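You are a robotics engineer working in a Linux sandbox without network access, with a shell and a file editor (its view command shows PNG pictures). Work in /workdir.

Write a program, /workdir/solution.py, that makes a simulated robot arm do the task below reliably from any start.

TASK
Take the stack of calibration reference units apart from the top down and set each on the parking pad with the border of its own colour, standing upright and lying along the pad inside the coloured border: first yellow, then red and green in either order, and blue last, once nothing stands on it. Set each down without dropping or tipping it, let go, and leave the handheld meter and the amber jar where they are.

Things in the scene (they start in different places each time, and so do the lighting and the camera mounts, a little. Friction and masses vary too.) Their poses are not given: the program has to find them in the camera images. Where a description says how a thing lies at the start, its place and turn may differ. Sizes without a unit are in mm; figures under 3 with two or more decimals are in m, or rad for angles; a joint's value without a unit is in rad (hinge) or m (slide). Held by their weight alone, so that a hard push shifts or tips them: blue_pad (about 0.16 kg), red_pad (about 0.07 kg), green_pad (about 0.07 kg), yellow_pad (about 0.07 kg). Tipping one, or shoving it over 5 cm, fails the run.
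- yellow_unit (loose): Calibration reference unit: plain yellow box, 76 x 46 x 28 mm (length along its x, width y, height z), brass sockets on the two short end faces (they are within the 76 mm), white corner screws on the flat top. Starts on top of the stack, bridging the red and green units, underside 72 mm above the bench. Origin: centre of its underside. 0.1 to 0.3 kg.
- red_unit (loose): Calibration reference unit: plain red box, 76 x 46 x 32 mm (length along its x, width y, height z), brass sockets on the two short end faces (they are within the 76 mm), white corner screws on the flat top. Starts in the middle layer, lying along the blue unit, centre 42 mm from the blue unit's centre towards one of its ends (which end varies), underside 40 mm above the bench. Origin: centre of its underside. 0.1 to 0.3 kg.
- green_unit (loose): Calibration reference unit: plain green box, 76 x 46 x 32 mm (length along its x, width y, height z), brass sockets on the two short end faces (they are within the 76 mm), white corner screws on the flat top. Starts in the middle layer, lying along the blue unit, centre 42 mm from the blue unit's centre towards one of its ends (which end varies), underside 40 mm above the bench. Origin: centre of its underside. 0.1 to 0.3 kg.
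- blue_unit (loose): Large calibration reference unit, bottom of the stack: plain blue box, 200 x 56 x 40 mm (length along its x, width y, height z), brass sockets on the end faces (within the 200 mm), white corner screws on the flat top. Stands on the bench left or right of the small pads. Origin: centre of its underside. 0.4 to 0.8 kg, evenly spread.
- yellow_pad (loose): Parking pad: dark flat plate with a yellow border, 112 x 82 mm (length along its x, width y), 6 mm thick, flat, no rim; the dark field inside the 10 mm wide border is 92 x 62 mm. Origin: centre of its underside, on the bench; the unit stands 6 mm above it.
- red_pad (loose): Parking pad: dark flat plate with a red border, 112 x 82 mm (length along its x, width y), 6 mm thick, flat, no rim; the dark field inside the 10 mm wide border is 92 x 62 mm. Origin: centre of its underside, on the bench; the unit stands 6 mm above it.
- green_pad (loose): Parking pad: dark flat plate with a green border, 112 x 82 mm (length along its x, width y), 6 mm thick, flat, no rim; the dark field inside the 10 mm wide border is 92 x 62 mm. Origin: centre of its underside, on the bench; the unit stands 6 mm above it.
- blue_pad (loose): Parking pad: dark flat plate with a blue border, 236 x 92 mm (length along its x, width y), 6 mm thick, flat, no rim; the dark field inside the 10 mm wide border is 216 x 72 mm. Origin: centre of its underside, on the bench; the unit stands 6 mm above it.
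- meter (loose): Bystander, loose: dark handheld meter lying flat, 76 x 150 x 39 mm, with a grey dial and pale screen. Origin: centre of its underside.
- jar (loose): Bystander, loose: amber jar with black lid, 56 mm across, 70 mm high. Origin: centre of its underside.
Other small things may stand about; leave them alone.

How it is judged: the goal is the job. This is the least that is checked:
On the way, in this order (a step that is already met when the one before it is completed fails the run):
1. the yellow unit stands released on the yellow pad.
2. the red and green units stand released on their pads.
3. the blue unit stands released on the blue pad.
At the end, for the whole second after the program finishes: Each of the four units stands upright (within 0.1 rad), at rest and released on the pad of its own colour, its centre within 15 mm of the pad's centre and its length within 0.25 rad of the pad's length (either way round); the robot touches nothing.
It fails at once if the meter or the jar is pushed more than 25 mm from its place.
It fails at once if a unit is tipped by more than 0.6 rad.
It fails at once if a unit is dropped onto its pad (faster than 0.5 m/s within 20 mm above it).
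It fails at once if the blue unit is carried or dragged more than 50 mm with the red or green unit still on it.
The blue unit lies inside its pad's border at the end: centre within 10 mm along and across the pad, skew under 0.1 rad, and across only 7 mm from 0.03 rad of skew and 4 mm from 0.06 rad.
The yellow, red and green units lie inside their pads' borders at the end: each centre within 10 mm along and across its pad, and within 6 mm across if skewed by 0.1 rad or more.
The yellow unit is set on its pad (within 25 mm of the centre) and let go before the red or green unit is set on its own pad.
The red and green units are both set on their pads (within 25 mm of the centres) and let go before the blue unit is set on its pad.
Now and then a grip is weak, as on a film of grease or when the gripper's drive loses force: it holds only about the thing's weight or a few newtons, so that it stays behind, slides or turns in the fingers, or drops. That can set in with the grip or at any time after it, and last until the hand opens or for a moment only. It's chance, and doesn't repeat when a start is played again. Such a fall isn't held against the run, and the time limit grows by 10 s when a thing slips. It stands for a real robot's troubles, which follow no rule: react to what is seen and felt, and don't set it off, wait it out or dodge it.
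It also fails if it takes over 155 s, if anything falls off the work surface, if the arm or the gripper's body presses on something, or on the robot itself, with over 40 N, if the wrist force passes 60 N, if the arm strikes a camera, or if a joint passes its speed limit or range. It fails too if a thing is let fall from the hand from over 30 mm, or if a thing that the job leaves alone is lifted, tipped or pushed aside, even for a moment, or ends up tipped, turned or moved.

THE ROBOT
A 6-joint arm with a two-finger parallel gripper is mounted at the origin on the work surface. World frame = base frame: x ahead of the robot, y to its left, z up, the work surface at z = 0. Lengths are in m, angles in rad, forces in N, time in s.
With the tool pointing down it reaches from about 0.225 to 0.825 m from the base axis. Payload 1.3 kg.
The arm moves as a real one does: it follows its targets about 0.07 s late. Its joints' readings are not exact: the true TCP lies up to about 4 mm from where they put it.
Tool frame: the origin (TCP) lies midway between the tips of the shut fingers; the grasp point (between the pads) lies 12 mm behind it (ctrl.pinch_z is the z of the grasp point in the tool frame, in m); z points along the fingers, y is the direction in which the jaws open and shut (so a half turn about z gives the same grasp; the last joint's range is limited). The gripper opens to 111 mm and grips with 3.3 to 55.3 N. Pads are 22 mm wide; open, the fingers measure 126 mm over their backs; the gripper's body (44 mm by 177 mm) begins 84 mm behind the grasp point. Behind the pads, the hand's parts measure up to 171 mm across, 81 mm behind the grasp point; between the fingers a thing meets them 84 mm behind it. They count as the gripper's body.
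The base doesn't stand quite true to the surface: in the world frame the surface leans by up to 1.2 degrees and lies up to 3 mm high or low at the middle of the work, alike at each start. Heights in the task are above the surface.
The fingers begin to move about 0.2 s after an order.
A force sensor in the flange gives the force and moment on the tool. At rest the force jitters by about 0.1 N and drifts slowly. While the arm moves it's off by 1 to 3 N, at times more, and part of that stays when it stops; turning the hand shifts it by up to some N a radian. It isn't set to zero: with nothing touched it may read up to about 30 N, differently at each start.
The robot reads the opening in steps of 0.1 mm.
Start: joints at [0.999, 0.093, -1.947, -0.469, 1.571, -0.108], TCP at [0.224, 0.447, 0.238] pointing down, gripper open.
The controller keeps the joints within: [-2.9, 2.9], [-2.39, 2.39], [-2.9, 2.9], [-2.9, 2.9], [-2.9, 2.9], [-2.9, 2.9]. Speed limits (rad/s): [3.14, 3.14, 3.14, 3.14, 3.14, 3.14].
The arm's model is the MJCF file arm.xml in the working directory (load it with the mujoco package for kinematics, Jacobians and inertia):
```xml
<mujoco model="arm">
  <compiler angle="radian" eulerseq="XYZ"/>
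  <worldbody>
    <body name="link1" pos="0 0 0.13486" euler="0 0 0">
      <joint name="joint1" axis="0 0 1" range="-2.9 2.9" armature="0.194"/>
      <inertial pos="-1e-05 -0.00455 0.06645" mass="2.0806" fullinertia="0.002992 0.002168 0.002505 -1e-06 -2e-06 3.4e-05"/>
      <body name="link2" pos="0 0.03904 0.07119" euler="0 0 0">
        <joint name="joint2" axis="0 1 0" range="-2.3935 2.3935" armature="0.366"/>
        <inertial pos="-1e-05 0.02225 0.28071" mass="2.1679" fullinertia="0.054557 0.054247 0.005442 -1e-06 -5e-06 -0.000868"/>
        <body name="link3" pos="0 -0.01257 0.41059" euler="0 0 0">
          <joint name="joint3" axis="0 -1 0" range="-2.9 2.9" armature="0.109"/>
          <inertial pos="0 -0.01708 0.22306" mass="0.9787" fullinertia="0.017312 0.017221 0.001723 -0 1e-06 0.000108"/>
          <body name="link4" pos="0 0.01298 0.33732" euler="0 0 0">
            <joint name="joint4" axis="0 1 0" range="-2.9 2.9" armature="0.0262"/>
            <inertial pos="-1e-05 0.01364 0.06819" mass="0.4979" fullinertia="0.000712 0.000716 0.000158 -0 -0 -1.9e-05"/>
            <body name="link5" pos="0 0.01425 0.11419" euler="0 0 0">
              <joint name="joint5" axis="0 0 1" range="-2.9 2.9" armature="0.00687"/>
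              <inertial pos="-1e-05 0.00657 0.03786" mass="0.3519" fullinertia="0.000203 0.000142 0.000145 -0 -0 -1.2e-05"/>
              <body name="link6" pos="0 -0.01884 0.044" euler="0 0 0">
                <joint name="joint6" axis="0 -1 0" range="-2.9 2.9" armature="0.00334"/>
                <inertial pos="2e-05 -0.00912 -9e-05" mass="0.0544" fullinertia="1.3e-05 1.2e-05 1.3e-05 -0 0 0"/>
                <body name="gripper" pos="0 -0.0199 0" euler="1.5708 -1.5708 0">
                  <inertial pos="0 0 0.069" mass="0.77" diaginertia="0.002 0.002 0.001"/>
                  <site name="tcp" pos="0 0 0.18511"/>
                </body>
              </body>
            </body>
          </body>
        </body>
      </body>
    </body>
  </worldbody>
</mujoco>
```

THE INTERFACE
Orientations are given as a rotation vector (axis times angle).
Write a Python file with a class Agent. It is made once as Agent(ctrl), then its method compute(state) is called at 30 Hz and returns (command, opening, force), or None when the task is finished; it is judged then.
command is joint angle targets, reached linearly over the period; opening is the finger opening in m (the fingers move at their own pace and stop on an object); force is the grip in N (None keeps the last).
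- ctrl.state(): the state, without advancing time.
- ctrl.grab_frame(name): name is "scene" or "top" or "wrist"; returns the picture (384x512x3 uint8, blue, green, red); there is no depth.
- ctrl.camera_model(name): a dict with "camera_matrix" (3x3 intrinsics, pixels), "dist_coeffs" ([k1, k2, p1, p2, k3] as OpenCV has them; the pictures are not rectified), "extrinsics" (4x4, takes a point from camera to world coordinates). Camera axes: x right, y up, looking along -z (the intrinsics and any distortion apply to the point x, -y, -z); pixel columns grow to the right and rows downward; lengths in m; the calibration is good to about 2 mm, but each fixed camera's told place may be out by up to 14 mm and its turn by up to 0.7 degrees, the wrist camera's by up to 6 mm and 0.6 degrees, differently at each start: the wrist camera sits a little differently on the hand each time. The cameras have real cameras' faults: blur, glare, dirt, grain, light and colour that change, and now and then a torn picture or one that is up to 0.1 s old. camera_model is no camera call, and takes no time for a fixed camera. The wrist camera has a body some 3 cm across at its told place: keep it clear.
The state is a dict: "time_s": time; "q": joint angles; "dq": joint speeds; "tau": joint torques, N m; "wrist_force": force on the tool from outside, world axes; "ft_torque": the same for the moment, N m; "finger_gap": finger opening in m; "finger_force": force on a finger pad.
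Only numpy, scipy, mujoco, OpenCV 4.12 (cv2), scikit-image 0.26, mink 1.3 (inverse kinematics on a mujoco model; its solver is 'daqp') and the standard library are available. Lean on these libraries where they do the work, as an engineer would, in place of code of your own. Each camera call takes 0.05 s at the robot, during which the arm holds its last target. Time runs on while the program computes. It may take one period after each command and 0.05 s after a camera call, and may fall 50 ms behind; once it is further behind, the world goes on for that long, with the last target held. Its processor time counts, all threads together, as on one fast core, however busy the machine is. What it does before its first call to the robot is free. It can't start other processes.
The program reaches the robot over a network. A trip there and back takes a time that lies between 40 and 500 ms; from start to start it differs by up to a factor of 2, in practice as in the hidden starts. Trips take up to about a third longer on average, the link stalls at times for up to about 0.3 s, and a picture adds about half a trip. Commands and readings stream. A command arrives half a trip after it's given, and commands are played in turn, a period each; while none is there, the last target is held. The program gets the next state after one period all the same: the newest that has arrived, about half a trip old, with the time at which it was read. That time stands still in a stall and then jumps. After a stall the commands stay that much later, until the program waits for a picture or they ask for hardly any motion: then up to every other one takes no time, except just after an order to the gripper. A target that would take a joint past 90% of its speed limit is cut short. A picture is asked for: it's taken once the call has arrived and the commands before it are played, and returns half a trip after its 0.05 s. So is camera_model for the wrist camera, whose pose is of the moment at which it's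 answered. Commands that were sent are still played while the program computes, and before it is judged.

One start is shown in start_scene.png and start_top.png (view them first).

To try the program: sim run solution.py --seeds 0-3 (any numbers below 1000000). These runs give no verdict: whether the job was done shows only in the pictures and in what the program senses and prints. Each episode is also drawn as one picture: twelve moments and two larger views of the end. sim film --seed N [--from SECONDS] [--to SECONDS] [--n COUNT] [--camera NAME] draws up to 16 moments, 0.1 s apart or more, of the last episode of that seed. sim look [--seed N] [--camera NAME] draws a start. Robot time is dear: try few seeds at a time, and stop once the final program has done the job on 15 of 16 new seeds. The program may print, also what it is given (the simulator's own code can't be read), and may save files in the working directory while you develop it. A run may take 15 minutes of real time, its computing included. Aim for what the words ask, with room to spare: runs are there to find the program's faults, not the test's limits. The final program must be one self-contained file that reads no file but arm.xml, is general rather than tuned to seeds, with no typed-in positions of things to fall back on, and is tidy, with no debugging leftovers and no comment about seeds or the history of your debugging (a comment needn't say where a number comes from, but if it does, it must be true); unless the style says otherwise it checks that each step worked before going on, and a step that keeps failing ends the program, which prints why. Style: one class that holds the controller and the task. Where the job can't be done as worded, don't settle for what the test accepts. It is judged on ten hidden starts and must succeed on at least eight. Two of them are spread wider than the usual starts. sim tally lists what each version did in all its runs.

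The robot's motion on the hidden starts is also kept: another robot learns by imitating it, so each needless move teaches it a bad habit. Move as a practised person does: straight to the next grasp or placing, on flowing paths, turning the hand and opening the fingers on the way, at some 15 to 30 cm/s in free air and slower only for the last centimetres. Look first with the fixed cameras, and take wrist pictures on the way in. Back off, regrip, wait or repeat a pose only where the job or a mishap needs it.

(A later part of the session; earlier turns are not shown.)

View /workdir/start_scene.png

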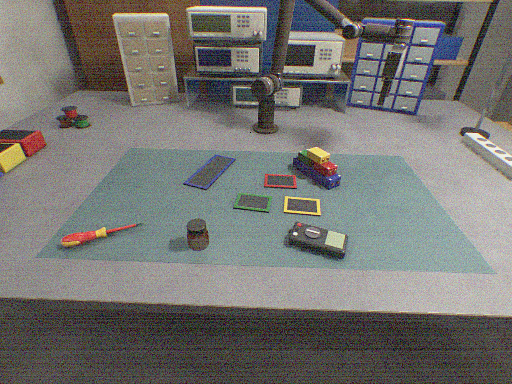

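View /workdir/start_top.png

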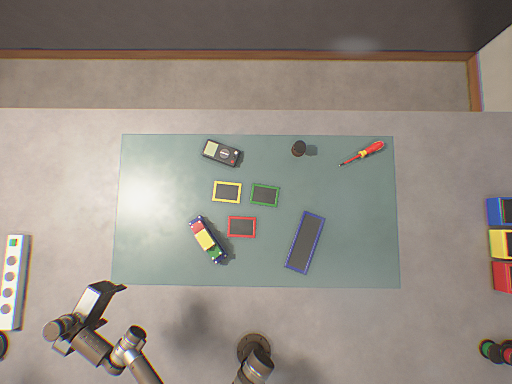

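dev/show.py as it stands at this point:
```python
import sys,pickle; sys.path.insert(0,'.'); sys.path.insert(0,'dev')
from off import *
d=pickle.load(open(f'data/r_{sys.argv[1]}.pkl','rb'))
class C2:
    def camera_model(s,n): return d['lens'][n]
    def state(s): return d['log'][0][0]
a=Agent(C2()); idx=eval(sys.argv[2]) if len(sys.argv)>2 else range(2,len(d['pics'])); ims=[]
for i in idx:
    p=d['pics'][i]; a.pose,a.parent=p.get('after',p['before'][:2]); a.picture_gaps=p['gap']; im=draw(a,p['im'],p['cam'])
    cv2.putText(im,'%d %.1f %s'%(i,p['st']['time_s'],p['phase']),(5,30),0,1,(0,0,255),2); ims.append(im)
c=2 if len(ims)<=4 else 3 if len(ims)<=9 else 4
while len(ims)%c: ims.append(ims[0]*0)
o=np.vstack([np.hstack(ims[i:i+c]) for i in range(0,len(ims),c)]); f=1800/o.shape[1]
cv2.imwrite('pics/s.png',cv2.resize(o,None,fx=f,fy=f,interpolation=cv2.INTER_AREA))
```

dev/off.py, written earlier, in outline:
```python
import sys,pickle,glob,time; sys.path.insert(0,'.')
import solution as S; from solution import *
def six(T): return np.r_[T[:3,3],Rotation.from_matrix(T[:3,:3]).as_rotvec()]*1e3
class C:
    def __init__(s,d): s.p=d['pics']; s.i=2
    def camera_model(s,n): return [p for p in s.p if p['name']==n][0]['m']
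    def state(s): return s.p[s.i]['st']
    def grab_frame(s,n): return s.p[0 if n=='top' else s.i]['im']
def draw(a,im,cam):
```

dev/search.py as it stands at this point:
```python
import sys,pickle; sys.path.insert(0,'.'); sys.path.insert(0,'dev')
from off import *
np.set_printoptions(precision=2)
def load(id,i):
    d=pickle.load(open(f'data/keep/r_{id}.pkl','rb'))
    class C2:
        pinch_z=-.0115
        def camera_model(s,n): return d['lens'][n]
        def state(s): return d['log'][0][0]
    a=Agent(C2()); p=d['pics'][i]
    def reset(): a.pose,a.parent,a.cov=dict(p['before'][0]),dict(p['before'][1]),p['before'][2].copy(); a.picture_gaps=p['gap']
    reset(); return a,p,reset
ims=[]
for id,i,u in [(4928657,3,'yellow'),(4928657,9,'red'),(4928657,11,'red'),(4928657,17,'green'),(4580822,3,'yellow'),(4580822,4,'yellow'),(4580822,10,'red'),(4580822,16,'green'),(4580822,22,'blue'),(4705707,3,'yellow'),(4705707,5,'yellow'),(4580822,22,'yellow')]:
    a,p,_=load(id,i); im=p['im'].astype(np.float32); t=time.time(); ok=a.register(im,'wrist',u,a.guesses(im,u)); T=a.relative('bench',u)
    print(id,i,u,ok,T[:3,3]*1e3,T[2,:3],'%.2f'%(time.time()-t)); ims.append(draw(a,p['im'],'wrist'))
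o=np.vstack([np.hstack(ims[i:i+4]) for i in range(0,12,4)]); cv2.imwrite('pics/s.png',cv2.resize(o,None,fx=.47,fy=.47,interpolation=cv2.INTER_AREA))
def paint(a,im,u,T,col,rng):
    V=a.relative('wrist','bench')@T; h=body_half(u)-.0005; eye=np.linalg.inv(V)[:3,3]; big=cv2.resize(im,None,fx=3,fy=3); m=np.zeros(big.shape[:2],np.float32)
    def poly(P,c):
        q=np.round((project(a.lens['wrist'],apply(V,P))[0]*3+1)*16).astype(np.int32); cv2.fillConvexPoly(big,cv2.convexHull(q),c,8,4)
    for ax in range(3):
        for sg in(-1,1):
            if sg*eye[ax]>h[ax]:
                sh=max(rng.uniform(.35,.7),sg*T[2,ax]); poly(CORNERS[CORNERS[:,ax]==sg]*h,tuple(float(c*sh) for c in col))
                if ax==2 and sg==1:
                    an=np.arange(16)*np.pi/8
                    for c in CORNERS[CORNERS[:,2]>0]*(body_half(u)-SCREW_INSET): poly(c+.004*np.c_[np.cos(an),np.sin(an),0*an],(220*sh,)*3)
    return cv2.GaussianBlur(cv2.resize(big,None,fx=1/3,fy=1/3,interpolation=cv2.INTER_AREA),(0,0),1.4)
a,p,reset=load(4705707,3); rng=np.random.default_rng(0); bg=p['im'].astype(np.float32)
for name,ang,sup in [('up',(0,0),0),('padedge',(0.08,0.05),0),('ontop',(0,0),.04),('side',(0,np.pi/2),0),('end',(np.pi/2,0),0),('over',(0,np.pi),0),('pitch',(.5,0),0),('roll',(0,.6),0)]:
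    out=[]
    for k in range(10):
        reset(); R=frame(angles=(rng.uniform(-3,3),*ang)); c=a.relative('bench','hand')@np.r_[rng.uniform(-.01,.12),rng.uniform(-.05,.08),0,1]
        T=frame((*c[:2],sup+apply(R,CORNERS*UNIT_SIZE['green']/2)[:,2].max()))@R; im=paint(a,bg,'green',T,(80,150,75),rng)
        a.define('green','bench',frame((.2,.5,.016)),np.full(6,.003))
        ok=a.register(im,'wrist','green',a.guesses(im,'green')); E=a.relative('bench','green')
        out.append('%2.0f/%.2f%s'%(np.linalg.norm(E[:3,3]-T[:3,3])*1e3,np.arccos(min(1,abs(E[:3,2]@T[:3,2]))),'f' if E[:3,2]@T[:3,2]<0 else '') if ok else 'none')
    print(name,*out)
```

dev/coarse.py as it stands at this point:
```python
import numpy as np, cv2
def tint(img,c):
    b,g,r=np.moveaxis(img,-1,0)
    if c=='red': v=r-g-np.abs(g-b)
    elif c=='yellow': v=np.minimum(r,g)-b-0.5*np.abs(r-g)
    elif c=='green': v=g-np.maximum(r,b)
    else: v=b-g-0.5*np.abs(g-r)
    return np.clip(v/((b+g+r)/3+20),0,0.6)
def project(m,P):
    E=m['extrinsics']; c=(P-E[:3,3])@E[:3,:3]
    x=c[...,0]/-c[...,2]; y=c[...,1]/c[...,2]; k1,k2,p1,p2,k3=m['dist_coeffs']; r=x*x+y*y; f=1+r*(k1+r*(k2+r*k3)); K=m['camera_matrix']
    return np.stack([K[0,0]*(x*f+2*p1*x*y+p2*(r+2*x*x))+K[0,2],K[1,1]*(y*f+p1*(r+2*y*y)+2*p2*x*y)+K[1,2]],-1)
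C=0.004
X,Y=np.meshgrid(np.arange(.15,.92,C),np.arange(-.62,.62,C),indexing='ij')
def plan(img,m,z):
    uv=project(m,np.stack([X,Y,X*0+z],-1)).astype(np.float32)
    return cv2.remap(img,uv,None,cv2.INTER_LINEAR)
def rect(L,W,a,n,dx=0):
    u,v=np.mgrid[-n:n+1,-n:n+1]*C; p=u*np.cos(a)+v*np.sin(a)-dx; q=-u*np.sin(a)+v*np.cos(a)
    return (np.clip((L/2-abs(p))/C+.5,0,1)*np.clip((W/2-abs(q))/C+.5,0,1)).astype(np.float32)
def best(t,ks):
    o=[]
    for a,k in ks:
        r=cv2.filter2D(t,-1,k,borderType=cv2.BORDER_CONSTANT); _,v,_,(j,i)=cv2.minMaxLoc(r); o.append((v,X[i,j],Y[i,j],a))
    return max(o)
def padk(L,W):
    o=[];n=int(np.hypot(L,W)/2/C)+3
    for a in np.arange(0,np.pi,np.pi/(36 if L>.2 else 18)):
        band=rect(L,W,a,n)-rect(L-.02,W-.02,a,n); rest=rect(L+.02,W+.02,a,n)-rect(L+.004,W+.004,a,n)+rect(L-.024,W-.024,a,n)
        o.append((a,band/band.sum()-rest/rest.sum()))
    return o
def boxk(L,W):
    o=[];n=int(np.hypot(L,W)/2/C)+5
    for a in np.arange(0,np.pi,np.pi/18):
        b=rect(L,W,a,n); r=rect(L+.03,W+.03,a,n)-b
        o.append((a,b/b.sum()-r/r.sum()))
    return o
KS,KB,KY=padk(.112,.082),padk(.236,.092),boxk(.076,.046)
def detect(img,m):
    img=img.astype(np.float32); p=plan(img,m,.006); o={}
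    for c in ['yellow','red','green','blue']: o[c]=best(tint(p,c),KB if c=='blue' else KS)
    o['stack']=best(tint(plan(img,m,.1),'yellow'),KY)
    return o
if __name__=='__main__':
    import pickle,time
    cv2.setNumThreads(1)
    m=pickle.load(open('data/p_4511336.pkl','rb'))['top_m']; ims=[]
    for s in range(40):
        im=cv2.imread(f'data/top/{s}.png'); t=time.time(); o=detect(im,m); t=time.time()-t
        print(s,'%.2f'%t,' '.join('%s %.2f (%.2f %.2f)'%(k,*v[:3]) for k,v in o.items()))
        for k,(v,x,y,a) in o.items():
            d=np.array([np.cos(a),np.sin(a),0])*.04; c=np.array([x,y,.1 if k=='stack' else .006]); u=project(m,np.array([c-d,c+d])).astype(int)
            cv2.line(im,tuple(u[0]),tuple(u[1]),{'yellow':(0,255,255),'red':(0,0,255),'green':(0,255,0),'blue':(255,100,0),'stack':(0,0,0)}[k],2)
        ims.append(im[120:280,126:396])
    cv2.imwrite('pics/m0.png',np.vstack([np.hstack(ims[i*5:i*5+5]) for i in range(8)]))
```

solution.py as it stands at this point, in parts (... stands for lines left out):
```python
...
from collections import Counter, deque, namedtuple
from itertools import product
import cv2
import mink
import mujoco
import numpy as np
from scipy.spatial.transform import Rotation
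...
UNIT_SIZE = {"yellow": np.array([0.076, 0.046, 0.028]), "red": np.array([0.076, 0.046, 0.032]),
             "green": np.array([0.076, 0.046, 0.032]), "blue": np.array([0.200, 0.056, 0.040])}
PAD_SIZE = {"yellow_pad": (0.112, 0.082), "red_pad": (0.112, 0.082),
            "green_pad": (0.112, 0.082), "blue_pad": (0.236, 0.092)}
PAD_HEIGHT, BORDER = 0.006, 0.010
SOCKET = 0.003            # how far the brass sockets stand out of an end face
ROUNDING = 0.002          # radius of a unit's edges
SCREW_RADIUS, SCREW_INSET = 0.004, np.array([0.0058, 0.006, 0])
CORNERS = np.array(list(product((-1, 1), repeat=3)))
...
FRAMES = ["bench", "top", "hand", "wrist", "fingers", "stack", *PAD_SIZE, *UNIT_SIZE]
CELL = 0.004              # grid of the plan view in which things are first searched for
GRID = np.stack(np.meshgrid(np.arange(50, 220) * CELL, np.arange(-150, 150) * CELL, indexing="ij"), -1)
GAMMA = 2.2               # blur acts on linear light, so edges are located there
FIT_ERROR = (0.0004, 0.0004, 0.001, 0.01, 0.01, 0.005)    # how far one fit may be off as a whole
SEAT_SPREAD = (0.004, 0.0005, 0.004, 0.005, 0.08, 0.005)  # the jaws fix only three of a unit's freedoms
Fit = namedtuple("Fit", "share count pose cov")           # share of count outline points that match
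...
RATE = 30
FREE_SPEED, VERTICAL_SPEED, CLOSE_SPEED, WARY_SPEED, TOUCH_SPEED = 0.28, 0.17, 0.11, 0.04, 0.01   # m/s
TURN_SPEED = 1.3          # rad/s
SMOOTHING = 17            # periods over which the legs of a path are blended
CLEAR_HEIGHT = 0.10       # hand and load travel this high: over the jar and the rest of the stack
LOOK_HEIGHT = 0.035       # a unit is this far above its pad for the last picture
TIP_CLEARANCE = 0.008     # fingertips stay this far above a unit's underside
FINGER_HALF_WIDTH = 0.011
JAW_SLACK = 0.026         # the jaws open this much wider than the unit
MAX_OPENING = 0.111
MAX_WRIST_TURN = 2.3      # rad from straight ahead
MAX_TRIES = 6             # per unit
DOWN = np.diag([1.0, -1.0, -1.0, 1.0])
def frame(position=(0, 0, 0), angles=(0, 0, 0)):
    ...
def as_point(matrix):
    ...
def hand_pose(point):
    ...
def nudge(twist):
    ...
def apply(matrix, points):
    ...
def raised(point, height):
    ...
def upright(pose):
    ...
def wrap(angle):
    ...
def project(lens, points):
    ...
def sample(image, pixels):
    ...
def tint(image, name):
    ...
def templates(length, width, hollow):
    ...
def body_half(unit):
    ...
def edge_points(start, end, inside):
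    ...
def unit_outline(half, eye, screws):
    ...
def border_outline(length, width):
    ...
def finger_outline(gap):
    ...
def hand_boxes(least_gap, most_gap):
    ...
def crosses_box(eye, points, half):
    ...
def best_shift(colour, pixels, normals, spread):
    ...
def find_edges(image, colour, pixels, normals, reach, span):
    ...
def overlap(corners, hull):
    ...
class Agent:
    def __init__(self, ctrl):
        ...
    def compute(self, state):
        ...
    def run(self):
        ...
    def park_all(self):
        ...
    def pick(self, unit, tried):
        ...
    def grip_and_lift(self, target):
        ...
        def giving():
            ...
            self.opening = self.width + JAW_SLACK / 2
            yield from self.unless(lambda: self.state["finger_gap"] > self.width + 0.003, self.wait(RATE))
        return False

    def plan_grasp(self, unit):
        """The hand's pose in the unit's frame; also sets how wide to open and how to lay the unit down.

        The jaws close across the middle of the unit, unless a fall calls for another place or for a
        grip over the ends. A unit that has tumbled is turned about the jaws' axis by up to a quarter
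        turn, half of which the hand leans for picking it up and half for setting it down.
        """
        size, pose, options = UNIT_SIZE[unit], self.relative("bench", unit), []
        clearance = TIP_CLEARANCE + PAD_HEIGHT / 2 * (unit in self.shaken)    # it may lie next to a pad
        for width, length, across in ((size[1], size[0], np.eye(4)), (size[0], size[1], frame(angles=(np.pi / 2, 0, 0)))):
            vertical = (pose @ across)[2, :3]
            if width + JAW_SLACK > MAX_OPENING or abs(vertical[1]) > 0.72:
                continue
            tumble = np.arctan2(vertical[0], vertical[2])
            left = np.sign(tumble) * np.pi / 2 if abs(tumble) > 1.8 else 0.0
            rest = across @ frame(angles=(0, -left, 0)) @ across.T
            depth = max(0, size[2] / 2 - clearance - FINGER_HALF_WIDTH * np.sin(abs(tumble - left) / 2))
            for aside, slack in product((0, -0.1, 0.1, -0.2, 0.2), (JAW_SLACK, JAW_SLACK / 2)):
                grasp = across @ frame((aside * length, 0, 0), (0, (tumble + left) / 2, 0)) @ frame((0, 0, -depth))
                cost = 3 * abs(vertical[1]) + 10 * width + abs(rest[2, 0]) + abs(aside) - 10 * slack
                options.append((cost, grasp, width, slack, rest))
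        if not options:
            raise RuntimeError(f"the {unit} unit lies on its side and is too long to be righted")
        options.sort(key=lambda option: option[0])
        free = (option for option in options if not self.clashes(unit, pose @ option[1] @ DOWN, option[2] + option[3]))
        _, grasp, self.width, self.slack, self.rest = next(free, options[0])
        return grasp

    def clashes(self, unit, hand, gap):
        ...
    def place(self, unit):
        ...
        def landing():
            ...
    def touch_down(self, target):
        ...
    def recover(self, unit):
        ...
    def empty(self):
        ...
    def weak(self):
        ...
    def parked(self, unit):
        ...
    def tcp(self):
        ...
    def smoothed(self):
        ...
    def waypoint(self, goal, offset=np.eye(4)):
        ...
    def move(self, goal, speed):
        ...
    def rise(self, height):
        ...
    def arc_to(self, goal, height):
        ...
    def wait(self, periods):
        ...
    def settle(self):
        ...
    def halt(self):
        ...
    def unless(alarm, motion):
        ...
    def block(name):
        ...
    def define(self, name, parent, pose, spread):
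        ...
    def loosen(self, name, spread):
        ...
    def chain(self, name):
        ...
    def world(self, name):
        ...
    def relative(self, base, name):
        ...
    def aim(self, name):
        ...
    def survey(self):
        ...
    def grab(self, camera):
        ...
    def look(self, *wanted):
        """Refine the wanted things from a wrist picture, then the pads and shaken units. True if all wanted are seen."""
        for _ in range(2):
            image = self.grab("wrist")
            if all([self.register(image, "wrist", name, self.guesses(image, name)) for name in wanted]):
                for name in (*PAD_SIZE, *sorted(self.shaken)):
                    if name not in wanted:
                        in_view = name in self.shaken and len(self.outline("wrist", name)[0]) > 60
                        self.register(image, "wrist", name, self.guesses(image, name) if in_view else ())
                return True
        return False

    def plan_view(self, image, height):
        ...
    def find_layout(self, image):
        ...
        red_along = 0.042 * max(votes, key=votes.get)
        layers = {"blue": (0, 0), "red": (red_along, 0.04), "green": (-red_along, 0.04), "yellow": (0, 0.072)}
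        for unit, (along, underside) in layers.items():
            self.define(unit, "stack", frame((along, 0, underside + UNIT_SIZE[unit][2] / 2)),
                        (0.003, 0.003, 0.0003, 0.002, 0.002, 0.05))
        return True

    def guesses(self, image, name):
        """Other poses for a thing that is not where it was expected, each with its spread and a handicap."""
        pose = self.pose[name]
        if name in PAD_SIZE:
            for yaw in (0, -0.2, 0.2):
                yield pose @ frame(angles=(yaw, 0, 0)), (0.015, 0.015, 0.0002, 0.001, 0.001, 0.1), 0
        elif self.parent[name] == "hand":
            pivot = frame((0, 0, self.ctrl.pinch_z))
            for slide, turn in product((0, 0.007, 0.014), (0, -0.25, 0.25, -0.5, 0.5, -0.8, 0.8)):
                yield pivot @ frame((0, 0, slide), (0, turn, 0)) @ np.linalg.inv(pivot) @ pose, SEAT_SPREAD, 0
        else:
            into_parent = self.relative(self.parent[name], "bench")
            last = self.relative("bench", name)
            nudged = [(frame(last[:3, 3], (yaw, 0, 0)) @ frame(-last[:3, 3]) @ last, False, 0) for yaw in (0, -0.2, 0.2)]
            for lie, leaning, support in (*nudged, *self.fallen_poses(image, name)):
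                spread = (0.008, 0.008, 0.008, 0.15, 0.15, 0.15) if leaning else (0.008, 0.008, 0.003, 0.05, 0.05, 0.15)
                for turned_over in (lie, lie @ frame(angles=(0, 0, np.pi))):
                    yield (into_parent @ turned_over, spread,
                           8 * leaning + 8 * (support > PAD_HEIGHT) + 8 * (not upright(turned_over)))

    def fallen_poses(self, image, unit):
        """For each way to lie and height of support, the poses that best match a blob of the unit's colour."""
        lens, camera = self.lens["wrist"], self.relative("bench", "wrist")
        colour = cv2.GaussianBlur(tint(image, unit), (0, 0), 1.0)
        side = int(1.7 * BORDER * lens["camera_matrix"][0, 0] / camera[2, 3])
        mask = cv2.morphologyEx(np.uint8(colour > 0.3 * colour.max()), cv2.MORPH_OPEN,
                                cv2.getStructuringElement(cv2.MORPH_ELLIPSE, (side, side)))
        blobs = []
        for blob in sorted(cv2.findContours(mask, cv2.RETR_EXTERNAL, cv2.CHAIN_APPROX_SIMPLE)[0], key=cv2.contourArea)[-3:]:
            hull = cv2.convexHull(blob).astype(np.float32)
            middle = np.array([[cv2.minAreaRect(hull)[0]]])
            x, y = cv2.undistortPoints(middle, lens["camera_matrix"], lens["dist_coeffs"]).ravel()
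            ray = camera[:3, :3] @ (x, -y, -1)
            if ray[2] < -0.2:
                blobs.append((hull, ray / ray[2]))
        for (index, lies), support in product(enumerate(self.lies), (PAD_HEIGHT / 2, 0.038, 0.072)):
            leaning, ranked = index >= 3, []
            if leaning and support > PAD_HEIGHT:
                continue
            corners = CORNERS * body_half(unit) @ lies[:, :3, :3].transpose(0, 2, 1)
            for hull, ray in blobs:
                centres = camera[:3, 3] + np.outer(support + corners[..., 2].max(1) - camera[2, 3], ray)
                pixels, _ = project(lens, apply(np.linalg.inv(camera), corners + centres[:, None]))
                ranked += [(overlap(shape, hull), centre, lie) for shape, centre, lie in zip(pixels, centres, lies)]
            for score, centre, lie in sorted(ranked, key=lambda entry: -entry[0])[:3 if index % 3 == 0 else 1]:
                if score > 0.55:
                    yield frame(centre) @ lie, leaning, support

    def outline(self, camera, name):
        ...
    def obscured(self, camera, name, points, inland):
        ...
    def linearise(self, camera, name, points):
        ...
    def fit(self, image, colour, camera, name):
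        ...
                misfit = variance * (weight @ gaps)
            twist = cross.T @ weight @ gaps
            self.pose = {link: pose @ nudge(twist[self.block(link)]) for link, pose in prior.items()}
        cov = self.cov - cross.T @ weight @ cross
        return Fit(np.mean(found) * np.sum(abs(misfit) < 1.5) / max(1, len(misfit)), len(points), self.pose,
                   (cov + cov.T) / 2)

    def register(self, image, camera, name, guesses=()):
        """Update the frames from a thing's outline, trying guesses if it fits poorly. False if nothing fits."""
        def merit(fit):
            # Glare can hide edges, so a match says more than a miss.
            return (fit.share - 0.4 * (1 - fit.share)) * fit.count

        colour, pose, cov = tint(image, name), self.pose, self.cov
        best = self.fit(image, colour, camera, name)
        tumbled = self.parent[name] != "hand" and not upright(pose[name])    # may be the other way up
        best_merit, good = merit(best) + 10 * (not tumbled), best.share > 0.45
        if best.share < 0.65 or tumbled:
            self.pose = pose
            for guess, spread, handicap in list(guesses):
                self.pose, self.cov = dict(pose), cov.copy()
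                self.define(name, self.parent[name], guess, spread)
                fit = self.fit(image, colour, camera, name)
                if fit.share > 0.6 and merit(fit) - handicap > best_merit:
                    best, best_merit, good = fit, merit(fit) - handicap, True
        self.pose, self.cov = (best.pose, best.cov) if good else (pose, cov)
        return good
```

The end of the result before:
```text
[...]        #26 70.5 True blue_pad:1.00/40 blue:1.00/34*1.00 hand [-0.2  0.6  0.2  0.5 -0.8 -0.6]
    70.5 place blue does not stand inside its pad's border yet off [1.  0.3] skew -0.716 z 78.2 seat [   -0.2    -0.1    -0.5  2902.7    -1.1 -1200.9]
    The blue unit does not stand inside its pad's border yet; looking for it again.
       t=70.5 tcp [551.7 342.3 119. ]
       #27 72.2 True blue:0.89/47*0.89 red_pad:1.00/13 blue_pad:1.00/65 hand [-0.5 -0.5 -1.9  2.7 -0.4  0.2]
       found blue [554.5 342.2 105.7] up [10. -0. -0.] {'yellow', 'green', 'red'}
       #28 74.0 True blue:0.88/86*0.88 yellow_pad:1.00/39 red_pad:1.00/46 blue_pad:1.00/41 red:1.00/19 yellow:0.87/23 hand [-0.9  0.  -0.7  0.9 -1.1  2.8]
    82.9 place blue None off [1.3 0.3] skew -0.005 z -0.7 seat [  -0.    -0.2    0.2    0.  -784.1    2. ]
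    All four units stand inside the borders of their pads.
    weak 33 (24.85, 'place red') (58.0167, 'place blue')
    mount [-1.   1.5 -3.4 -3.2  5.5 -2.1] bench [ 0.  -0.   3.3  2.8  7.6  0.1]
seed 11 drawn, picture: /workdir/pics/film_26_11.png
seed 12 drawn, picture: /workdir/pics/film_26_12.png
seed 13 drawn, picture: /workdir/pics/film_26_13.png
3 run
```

```bash
cd /workdir; cp data/r_4580822.pkl data/keep/r_11.pkl;cp data/r_4705707.pkl data/keep/r_12.pkl;cp data/r_4896424.pkl data/keep/r_13.pkl; python3 dev/show.py 4580822 '[8,9,10,11]'; cp pics/s.png pics/a.png;  python3 dev/show.py 4705707 '[8,9,10,11,15,21]'; cp pics/s.png pics/b.png; python3 dev/show.py 4896424 '[23,24,25,26,27,28,29,30]'
```

View /workdir/pics/a.png

View /workdir/pics/b.png

View /workdir/pics/s.png

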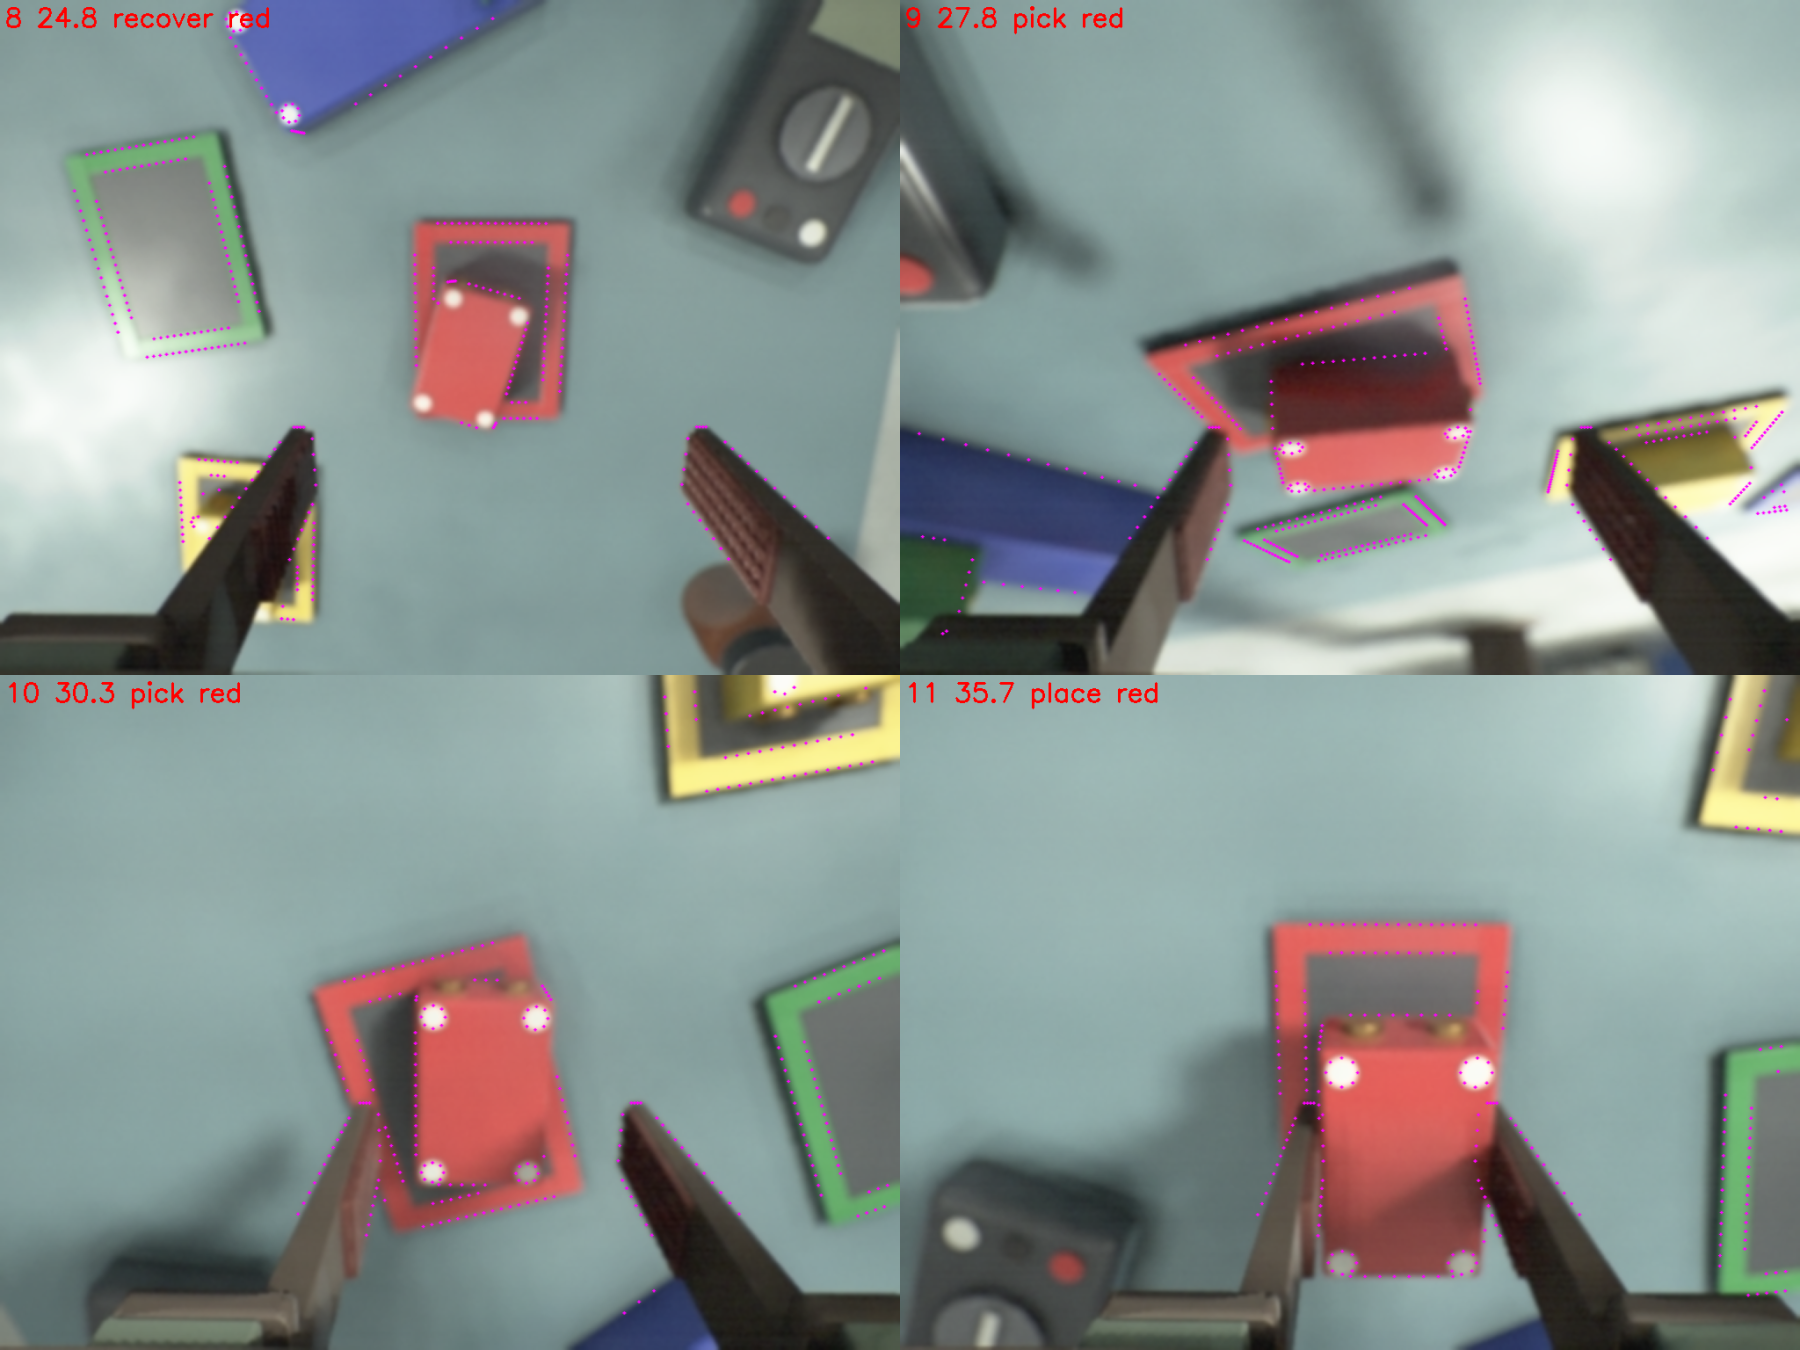

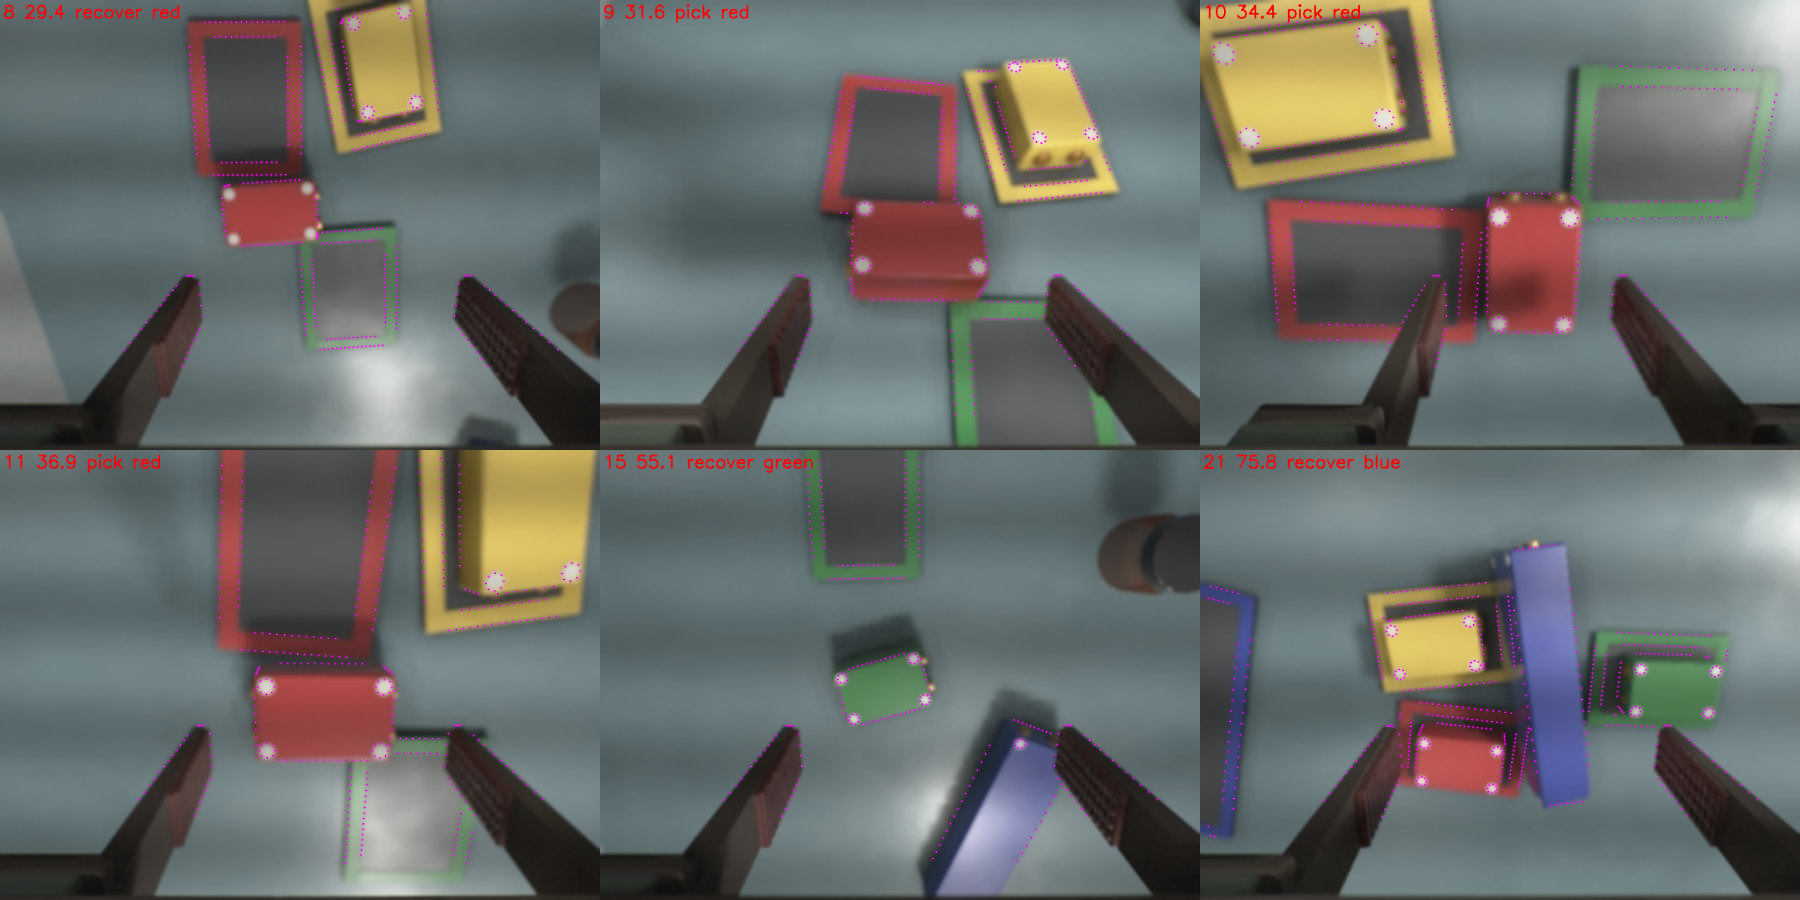

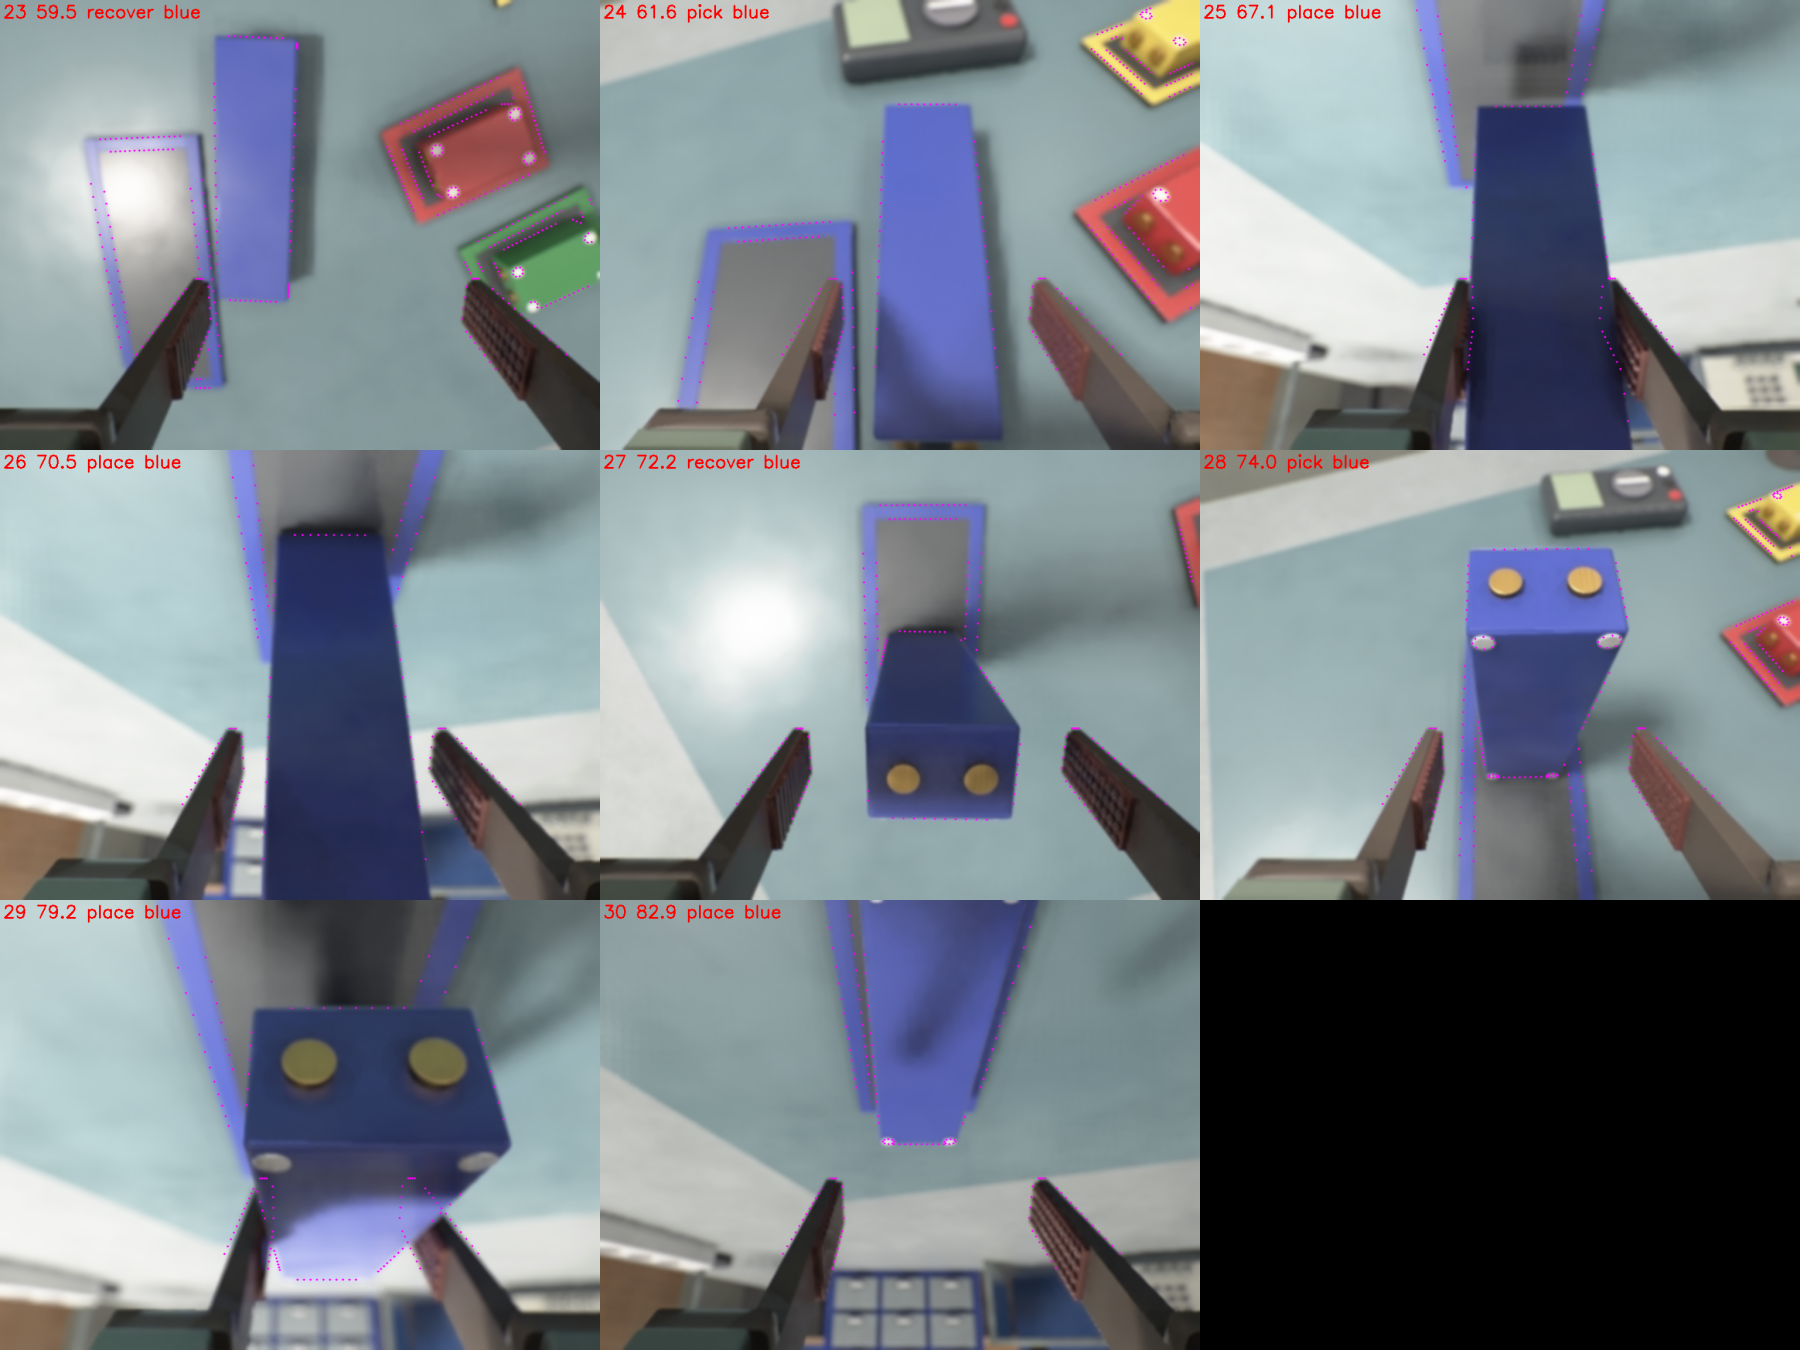

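```bash
cd /workdir; python3 - <<'E'
s=open('solution.py').read()
def rep(a,b):
    global s
    assert s.count(a)==1,a
    s=s.replace(a,b)
def between(a,b,new):
    global s
    i=s.index(a); j=s.index(b,i) if b else len(s); s=s[:i]+new+s[j:]
between("        The jaws close across the middle","        options.sort",'''        The jaws close across the middle of the unit, unless a fall calls for another grip. A unit
        that has tumbled is turned about the jaws' axis by up to a quarter turn, half of which the
        hand leans for picking it up and half for setting it down. If that is not enough, it is set
        down on its side or on end, to be gripped again.
        """
        size, pose, options = UNIT_SIZE[unit], self.relative("bench", unit), []
        clearance = TIP_CLEARANCE + PAD_HEIGHT / 2 * (unit in self.shaken)    # it may lie next to a pad
        for width, length, yaw, roll in ((size[1], size[0], 0, 0), (size[0], size[1], np.pi / 2, 0),
                                         (size[2], 0, np.pi / 2, np.pi / 2)):
            across = frame(angles=(yaw, 0, roll))    # its y is the jaws' axis, its z is to end up vertical
            vertical = (pose @ across)[2, :3]
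            if width + JAW_SLACK > MAX_OPENING or abs(vertical[1]) > 0.72:
                continue
            tumble = np.arctan2(vertical[0], vertical[2])
            left = np.sign(tumble) * np.pi / 2 if abs(tumble) > 1.8 else 0.0
            rest = frame(angles=(yaw, -left, 0)) @ across.T
            depth = max(0, size[2] / 2 - clearance - FINGER_HALF_WIDTH * np.sin(abs(tumble - left) / 2))
            for aside, slack in product((0, -0.1, 0.1, -0.2, 0.2), (JAW_SLACK, JAW_SLACK / 2)):
                grasp = across @ frame((aside * length, 0, 0), (0, (tumble + left) / 2, 0)) @ frame((0, 0, -depth))
                cost = 1.5 * abs(vertical[1]) + 10 * (width - slack) + abs(aside) + abs(rest[2, 0]) - rest[2, 2]
                options.append((cost, grasp, width, slack, rest))
        if not options:
            raise RuntimeError(f"the {unit} unit lies so that the jaws cannot grip it")
''')
rep("""self.register(image, "wrist", name, self.guesses(image, name)) for name in wanted""","""self.register(image, "wrist", name, search=True) for name in wanted""")
rep("""self.register(image, "wrist", name, self.guesses(image, name) if in_view else ())""","""self.register(image, "wrist", name, search=in_view)""")
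between("    def guesses","    def fallen_poses",'''    def guesses(self, image, name, pose, far):
        """Poses, each with its spread, to try for a thing that is not where it was expected."""
        if name in PAD_SIZE:
            return [(pose @ frame(angles=(yaw, 0, 0)), (0.015, 0.015, 0.0002, 0.001, 0.001, 0.1))
                    for yaw in (0, -0.2, 0.2)]
        if self.parent[name] == "hand":
            pivot = frame((0, 0, self.ctrl.pinch_z))
            slips = product((0, 0.007, 0.014), (0, -0.25, 0.25, -0.5, 0.5, -0.8, 0.8)) if far else [(0, 0)]
            return [(pivot @ frame((0, 0, slide), (0, turn, 0)) @ np.linalg.inv(pivot) @ pose, SEAT_SPREAD)
                    for slide, turn in slips]
        lies = [frame(pose[:3, 3], (yaw, 0, 0)) @ frame(-pose[:3, 3]) @ pose for yaw in (0, -0.15, 0.15)]
        if far:
            lies += [self.relative(self.parent[name], "bench") @ lie for lie in self.fallen_poses(image, name)]
        return [(lie @ frame(angles=(0, 0, turn_over)),
                 (0.008, 0.008, 0.008, 0.15, 0.15, 0.15) if leaning(lie) else (0.008, 0.008, 0.003, 0.05, 0.05, 0.15))
                for lie in lies for turn_over in (0, np.pi)]

''')
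rep("""            leaning, ranked = index >= 3, []
            if leaning and support > PAD_HEIGHT:
                continue
""","""            if leaning(lies[0]) and support > PAD_HEIGHT:
                continue
            ranked = []
""")
rep("yield frame(centre) @ lie, leaning, support","yield frame(centre) @ lie")
rep("def wrap(",'''def leaning(pose):
    """Whether a box lies on none of its faces."""
    return abs(pose[2, :3]).max() < 0.98


def wrap(''')
between("    def register",None,'''    def register(self, image, camera, name, search=False):
        """Update the frames from a thing's outline, searching for it if it fits poorly. False if nothing fits."""
        loose_unit = name in UNIT_SIZE and self.parent[name] != "hand"

        def merit(fit):
            # Glare can hide edges, so a match says more than a miss. Unusual poses need more matches.
            points = (fit.share - 0.4 * (1 - fit.share)) * fit.count
            if loose_unit and fit.count:
                lie = fit.pose[name]
                raised_up = lie[2, 3] - abs(lie[2, :3]) @ UNIT_SIZE[name] / 2 > 2 * PAD_HEIGHT
                points -= 8 * sum((leaning(lie), raised_up, not upright(lie)))
            return points

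        colour, pose, cov = tint(image, name), self.pose, self.cov
        best = self.fit(image, colour, camera, name)
        tumbled = loose_unit and not upright(pose[name])    # then it may just as well be the other way up
        best_merit, good = merit(best) + 10 * (not tumbled), best.share > 0.45
        if search and (best.share < 0.65 or tumbled):
            around = pose[name]
            for far in (True, False):
                self.pose = pose
                for guess, spread in self.guesses(image, name, around, far):
                    self.pose, self.cov = dict(pose), cov.copy()
                    self.define(name, self.parent[name], guess, spread)
                    fit = self.fit(image, colour, camera, name)
                    if fit.share > 0.6 and (merit(fit) > best_merit or not good):
                        best, best_merit, good, around = fit, merit(fit), True, fit.pose[name]
        self.pose, self.cov = (best.pose, best.cov) if good else (pose, cov)
        return good
''')
open('solution.py','w').write(s)
t=open('dev/search.py').read().replace("a.guesses(im,u)","True").replace("a.guesses(im,'green')","True").replace("[(4928657,3,'yellow'),(4928657,9,'red'),(4928657,11,'red'),","[(11,8,'red'),(12,8,'red'),(12,15,'green'),").replace("(4580822,22,'yellow')]","(4580822,22,'yellow'),(12,21,'blue'),(13,23,'blue'),(4928657,3,'yellow'),(4928657,9,'red'),(4928657,11,'red')]")
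open('dev/search.py','w').write(t)
E
OMP_NUM_THREADS=1 python3 dev/search.py
mkdir -p data/scene; for s in $(seq 40 199); do f=$(sim look --seed $s --camera top | awk '{print $2}'); mv $f data/top/$s.png; done
cat > dev/surv.py <<'E'
import sys; sys.path.insert(0,'dev')
from off import *
np.set_printoptions(precision=2)
d=pickle.load(open('data/h_4511336.pkl','rb')); c=C(d); a=Agent(c); P0=(dict(a.pose),a.cov.copy()); rows=[]
fit=a.fit; F={}
def f(im,col,cam,n): r=fit(im,col,cam,n); F[n]=r.share; return r
a.fit=f
for s in range(200):
    a.pose,a.cov=dict(P0[0]),P0[1].copy(); im=cv2.GaussianBlur(cv2.imread(f'data/top/{s}.png').astype(np.float32),(0,0),.6); ok=a.find_layout(im); marg=[]
    for n,b in a.banks.items():
        col=tint(a.plan_view(im,.1 if n=='yellow' else .006),n); R=np.max([cv2.filter2D(col,-1,k,borderType=0) for k in b.values()],0); _,v,_,l=cv2.minMaxLoc(R); cv2.circle(R,l,8,0,-1) if n!='blue_pad' else cv2.circle(R,l,30,0,-1); marg.append((v,R.max()))
    marg=np.array(marg); v=[]
    for end in(-1,1):
        px,_=project(a.lens['top'],apply(a.relative('top','stack'),np.array(list(product((0.05,.06,.07),(-.012,0,.012),(.072,))))*(end,1,1))); cc=sample(im,px[None]); v.append((tint(cc,'red')-tint(cc,'green')).mean())
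    r=[a.register(im,'top',n) for n in (*PAD_SIZE,*UNIT_SIZE)]
    rows.append([*(marg[:,0]/marg[:,1]),*marg[:,0],abs(v[0]-v[1]),*F.values()])
    if not ok or not all(r) or (marg[:,0]/marg[:,1]).min()<1.4 or abs(v[0]-v[1])<.3: print(s,ok,r,marg.ravel(),np.array(v),np.array(list(F.values())))
print(np.min(rows,0))
E
OMP_NUM_THREADS=1 python3 dev/surv.py
```

```text
11 8 red True [614.13 -15.67  18.77] [-0.01 -0.02  1.  ] 0.36
12 8 red True [466.21  23.62  18.76] [ 0.04 -0.16  0.99] 0.36
12 15 green True [ 525.64 -202.47    9.25] [-0.05 -0.17  0.98] 0.35
4928657 17 green True [457.24  27.86  16.58] [-0.   -0.03  1.  ] 0.45
4580822 3 yellow True [ 449.87 -129.12   18.62] [-0.07  0.03  1.  ] 0.37
4580822 4 yellow True [ 449.83 -128.69   18.39] [-0.07 -0.01  1.  ] 0.32
4580822 10 red True [597.4   24.96  20.12] [-0.01  0.    1.  ] 0.40
4580822 16 green True [475.79  67.48  20.42] [-0.02  0.    1.  ] 0.39
4580822 22 blue True [486.83 -72.35  21.85] [0.01 0.14 0.99] 0.40
4705707 3 yellow True [ 496.23 -153.99   25.63] [ 0.02 -1.    0.01] 0.34
4705707 5 yellow True [ 491.84 -158.85   24.54] [-0.01  1.    0.  ] 0.27
4580822 22 yellow True [ 460.58 -145.57   19.97] [0.   0.16 0.99] 0.34
12 21 blue True [531.5   39.06  26.53] [-0.05  1.    0.02] 0.28
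13 23 blue True [604.08 226.63  20.03] [ 0.01  0.01 -1.  ] 0.32
4928657 3 yellow True [512.18 170.36  14.9 ] [ 0.06 -0.09  0.99] 0.36
4928657 9 red True [561.63 127.9   18.02] [-0.07  0.03  1.  ] 0.33
4928657 11 red True [563.61 127.7   17.99] [-0.03  0.01  1.  ] 0.35
up  1/0.04  1/0.01  1/0.01  1/0.00  1/0.01  1/0.02  1/0.01  1/0.02  1/0.01  1/0.01
padedge  2/0.02  2/0.04  1/0.04  1/0.04  1/0.03  1/0.05  2/0.04  1/0.01  2/0.02  2/0.03
ontop  2/0.01  2/0.01  2/0.02  2/0.01  2/0.01  2/0.02  2/0.01  2/0.02  2/0.01  2/0.00
side  2/0.01  2/0.01  3/0.01  2/0.01  2/0.03f  2/0.03  1/0.01  5/0.04  2/0.01  3/0.02
end 16/0.04f  1/0.00f  0/0.01f  1/0.01  1/0.01f  1/0.01f  0/0.01  1/0.00f  1/0.01f 14/0.05f
over  2/0.01  4/0.17  2/0.01  2/0.01  2/0.01  2/0.01  2/0.04  2/0.03  2/0.01  2/0.01
pitch  2/0.01  1/0.01  2/0.02  2/0.02  0/0.01  2/0.01 11/0.36  1/0.02  2/0.01  0/0.00
roll  1/0.01  1/0.01  0/0.00  1/0.01  0/0.01  1/0.00  1/0.09  1/0.01  1/0.00  2/0.45
39 True [np.True_, np.True_, np.True_, np.True_, np.True_, np.True_, np.True_, np.True_] [0.27 0.12 0.19 0.09 0.11 0.06 0.37 0.14 0.26 0.14] [-0.18  0.05] [1.   1.   1.   1.   0.92 0.49 0.88 0.8 ]
78 True [np.True_, np.True_, np.True_, np.True_, np.True_, np.True_, np.True_, np.True_] [0.36 0.15 0.49 0.19 0.28 0.12 0.19 0.15 0.41 0.17] [-0.36  0.6 ] [1.   1.   1.   0.98 1.   0.85 0.97 0.94]
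91 True [np.True_, np.True_, np.True_, np.True_, np.True_, np.True_, np.True_, np.True_] [0.38 0.15 0.49 0.19 0.32 0.13 0.41 0.14 0.2  0.16] [ 0.49 -0.15] [1.   1.   1.   1.   0.92 0.53 0.84 0.94]
96 True [np.True_, np.True_, np.True_, np.True_, np.True_, np.True_, np.True_, np.True_] [0.33 0.14 0.48 0.2  0.29 0.12 0.41 0.15 0.19 0.14] [ 0.25 -0.18] [1.   1.   1.   1.   0.74 1.   0.56 0.96]
116 True [np.True_, np.True_, np.True_, np.True_, np.True_, np.True_, np.True_, np.True_] [0.31 0.13 0.44 0.19 0.23 0.09 0.22 0.08 0.18 0.13] [ 0.36 -0.06] [1.   1.   1.   1.   0.96 0.79 0.53 0.9 ]
152 True [np.True_, np.True_, np.True_, np.True_, np.True_, np.True_, np.True_, np.True_] [0.29 0.11 0.13 0.12 0.3  0.12 0.37 0.14 0.3  0.13] [ 0.53 -0.17] [1.   1.   1.   1.   0.98 1.   0.86 0.94]
[2.17 1.07 1.98 1.23 1.27 0.13 0.13 0.08 0.17 0.18 0.23 1.   1.   1.   0.98 0.74 0.49 0.53 0.68]
```

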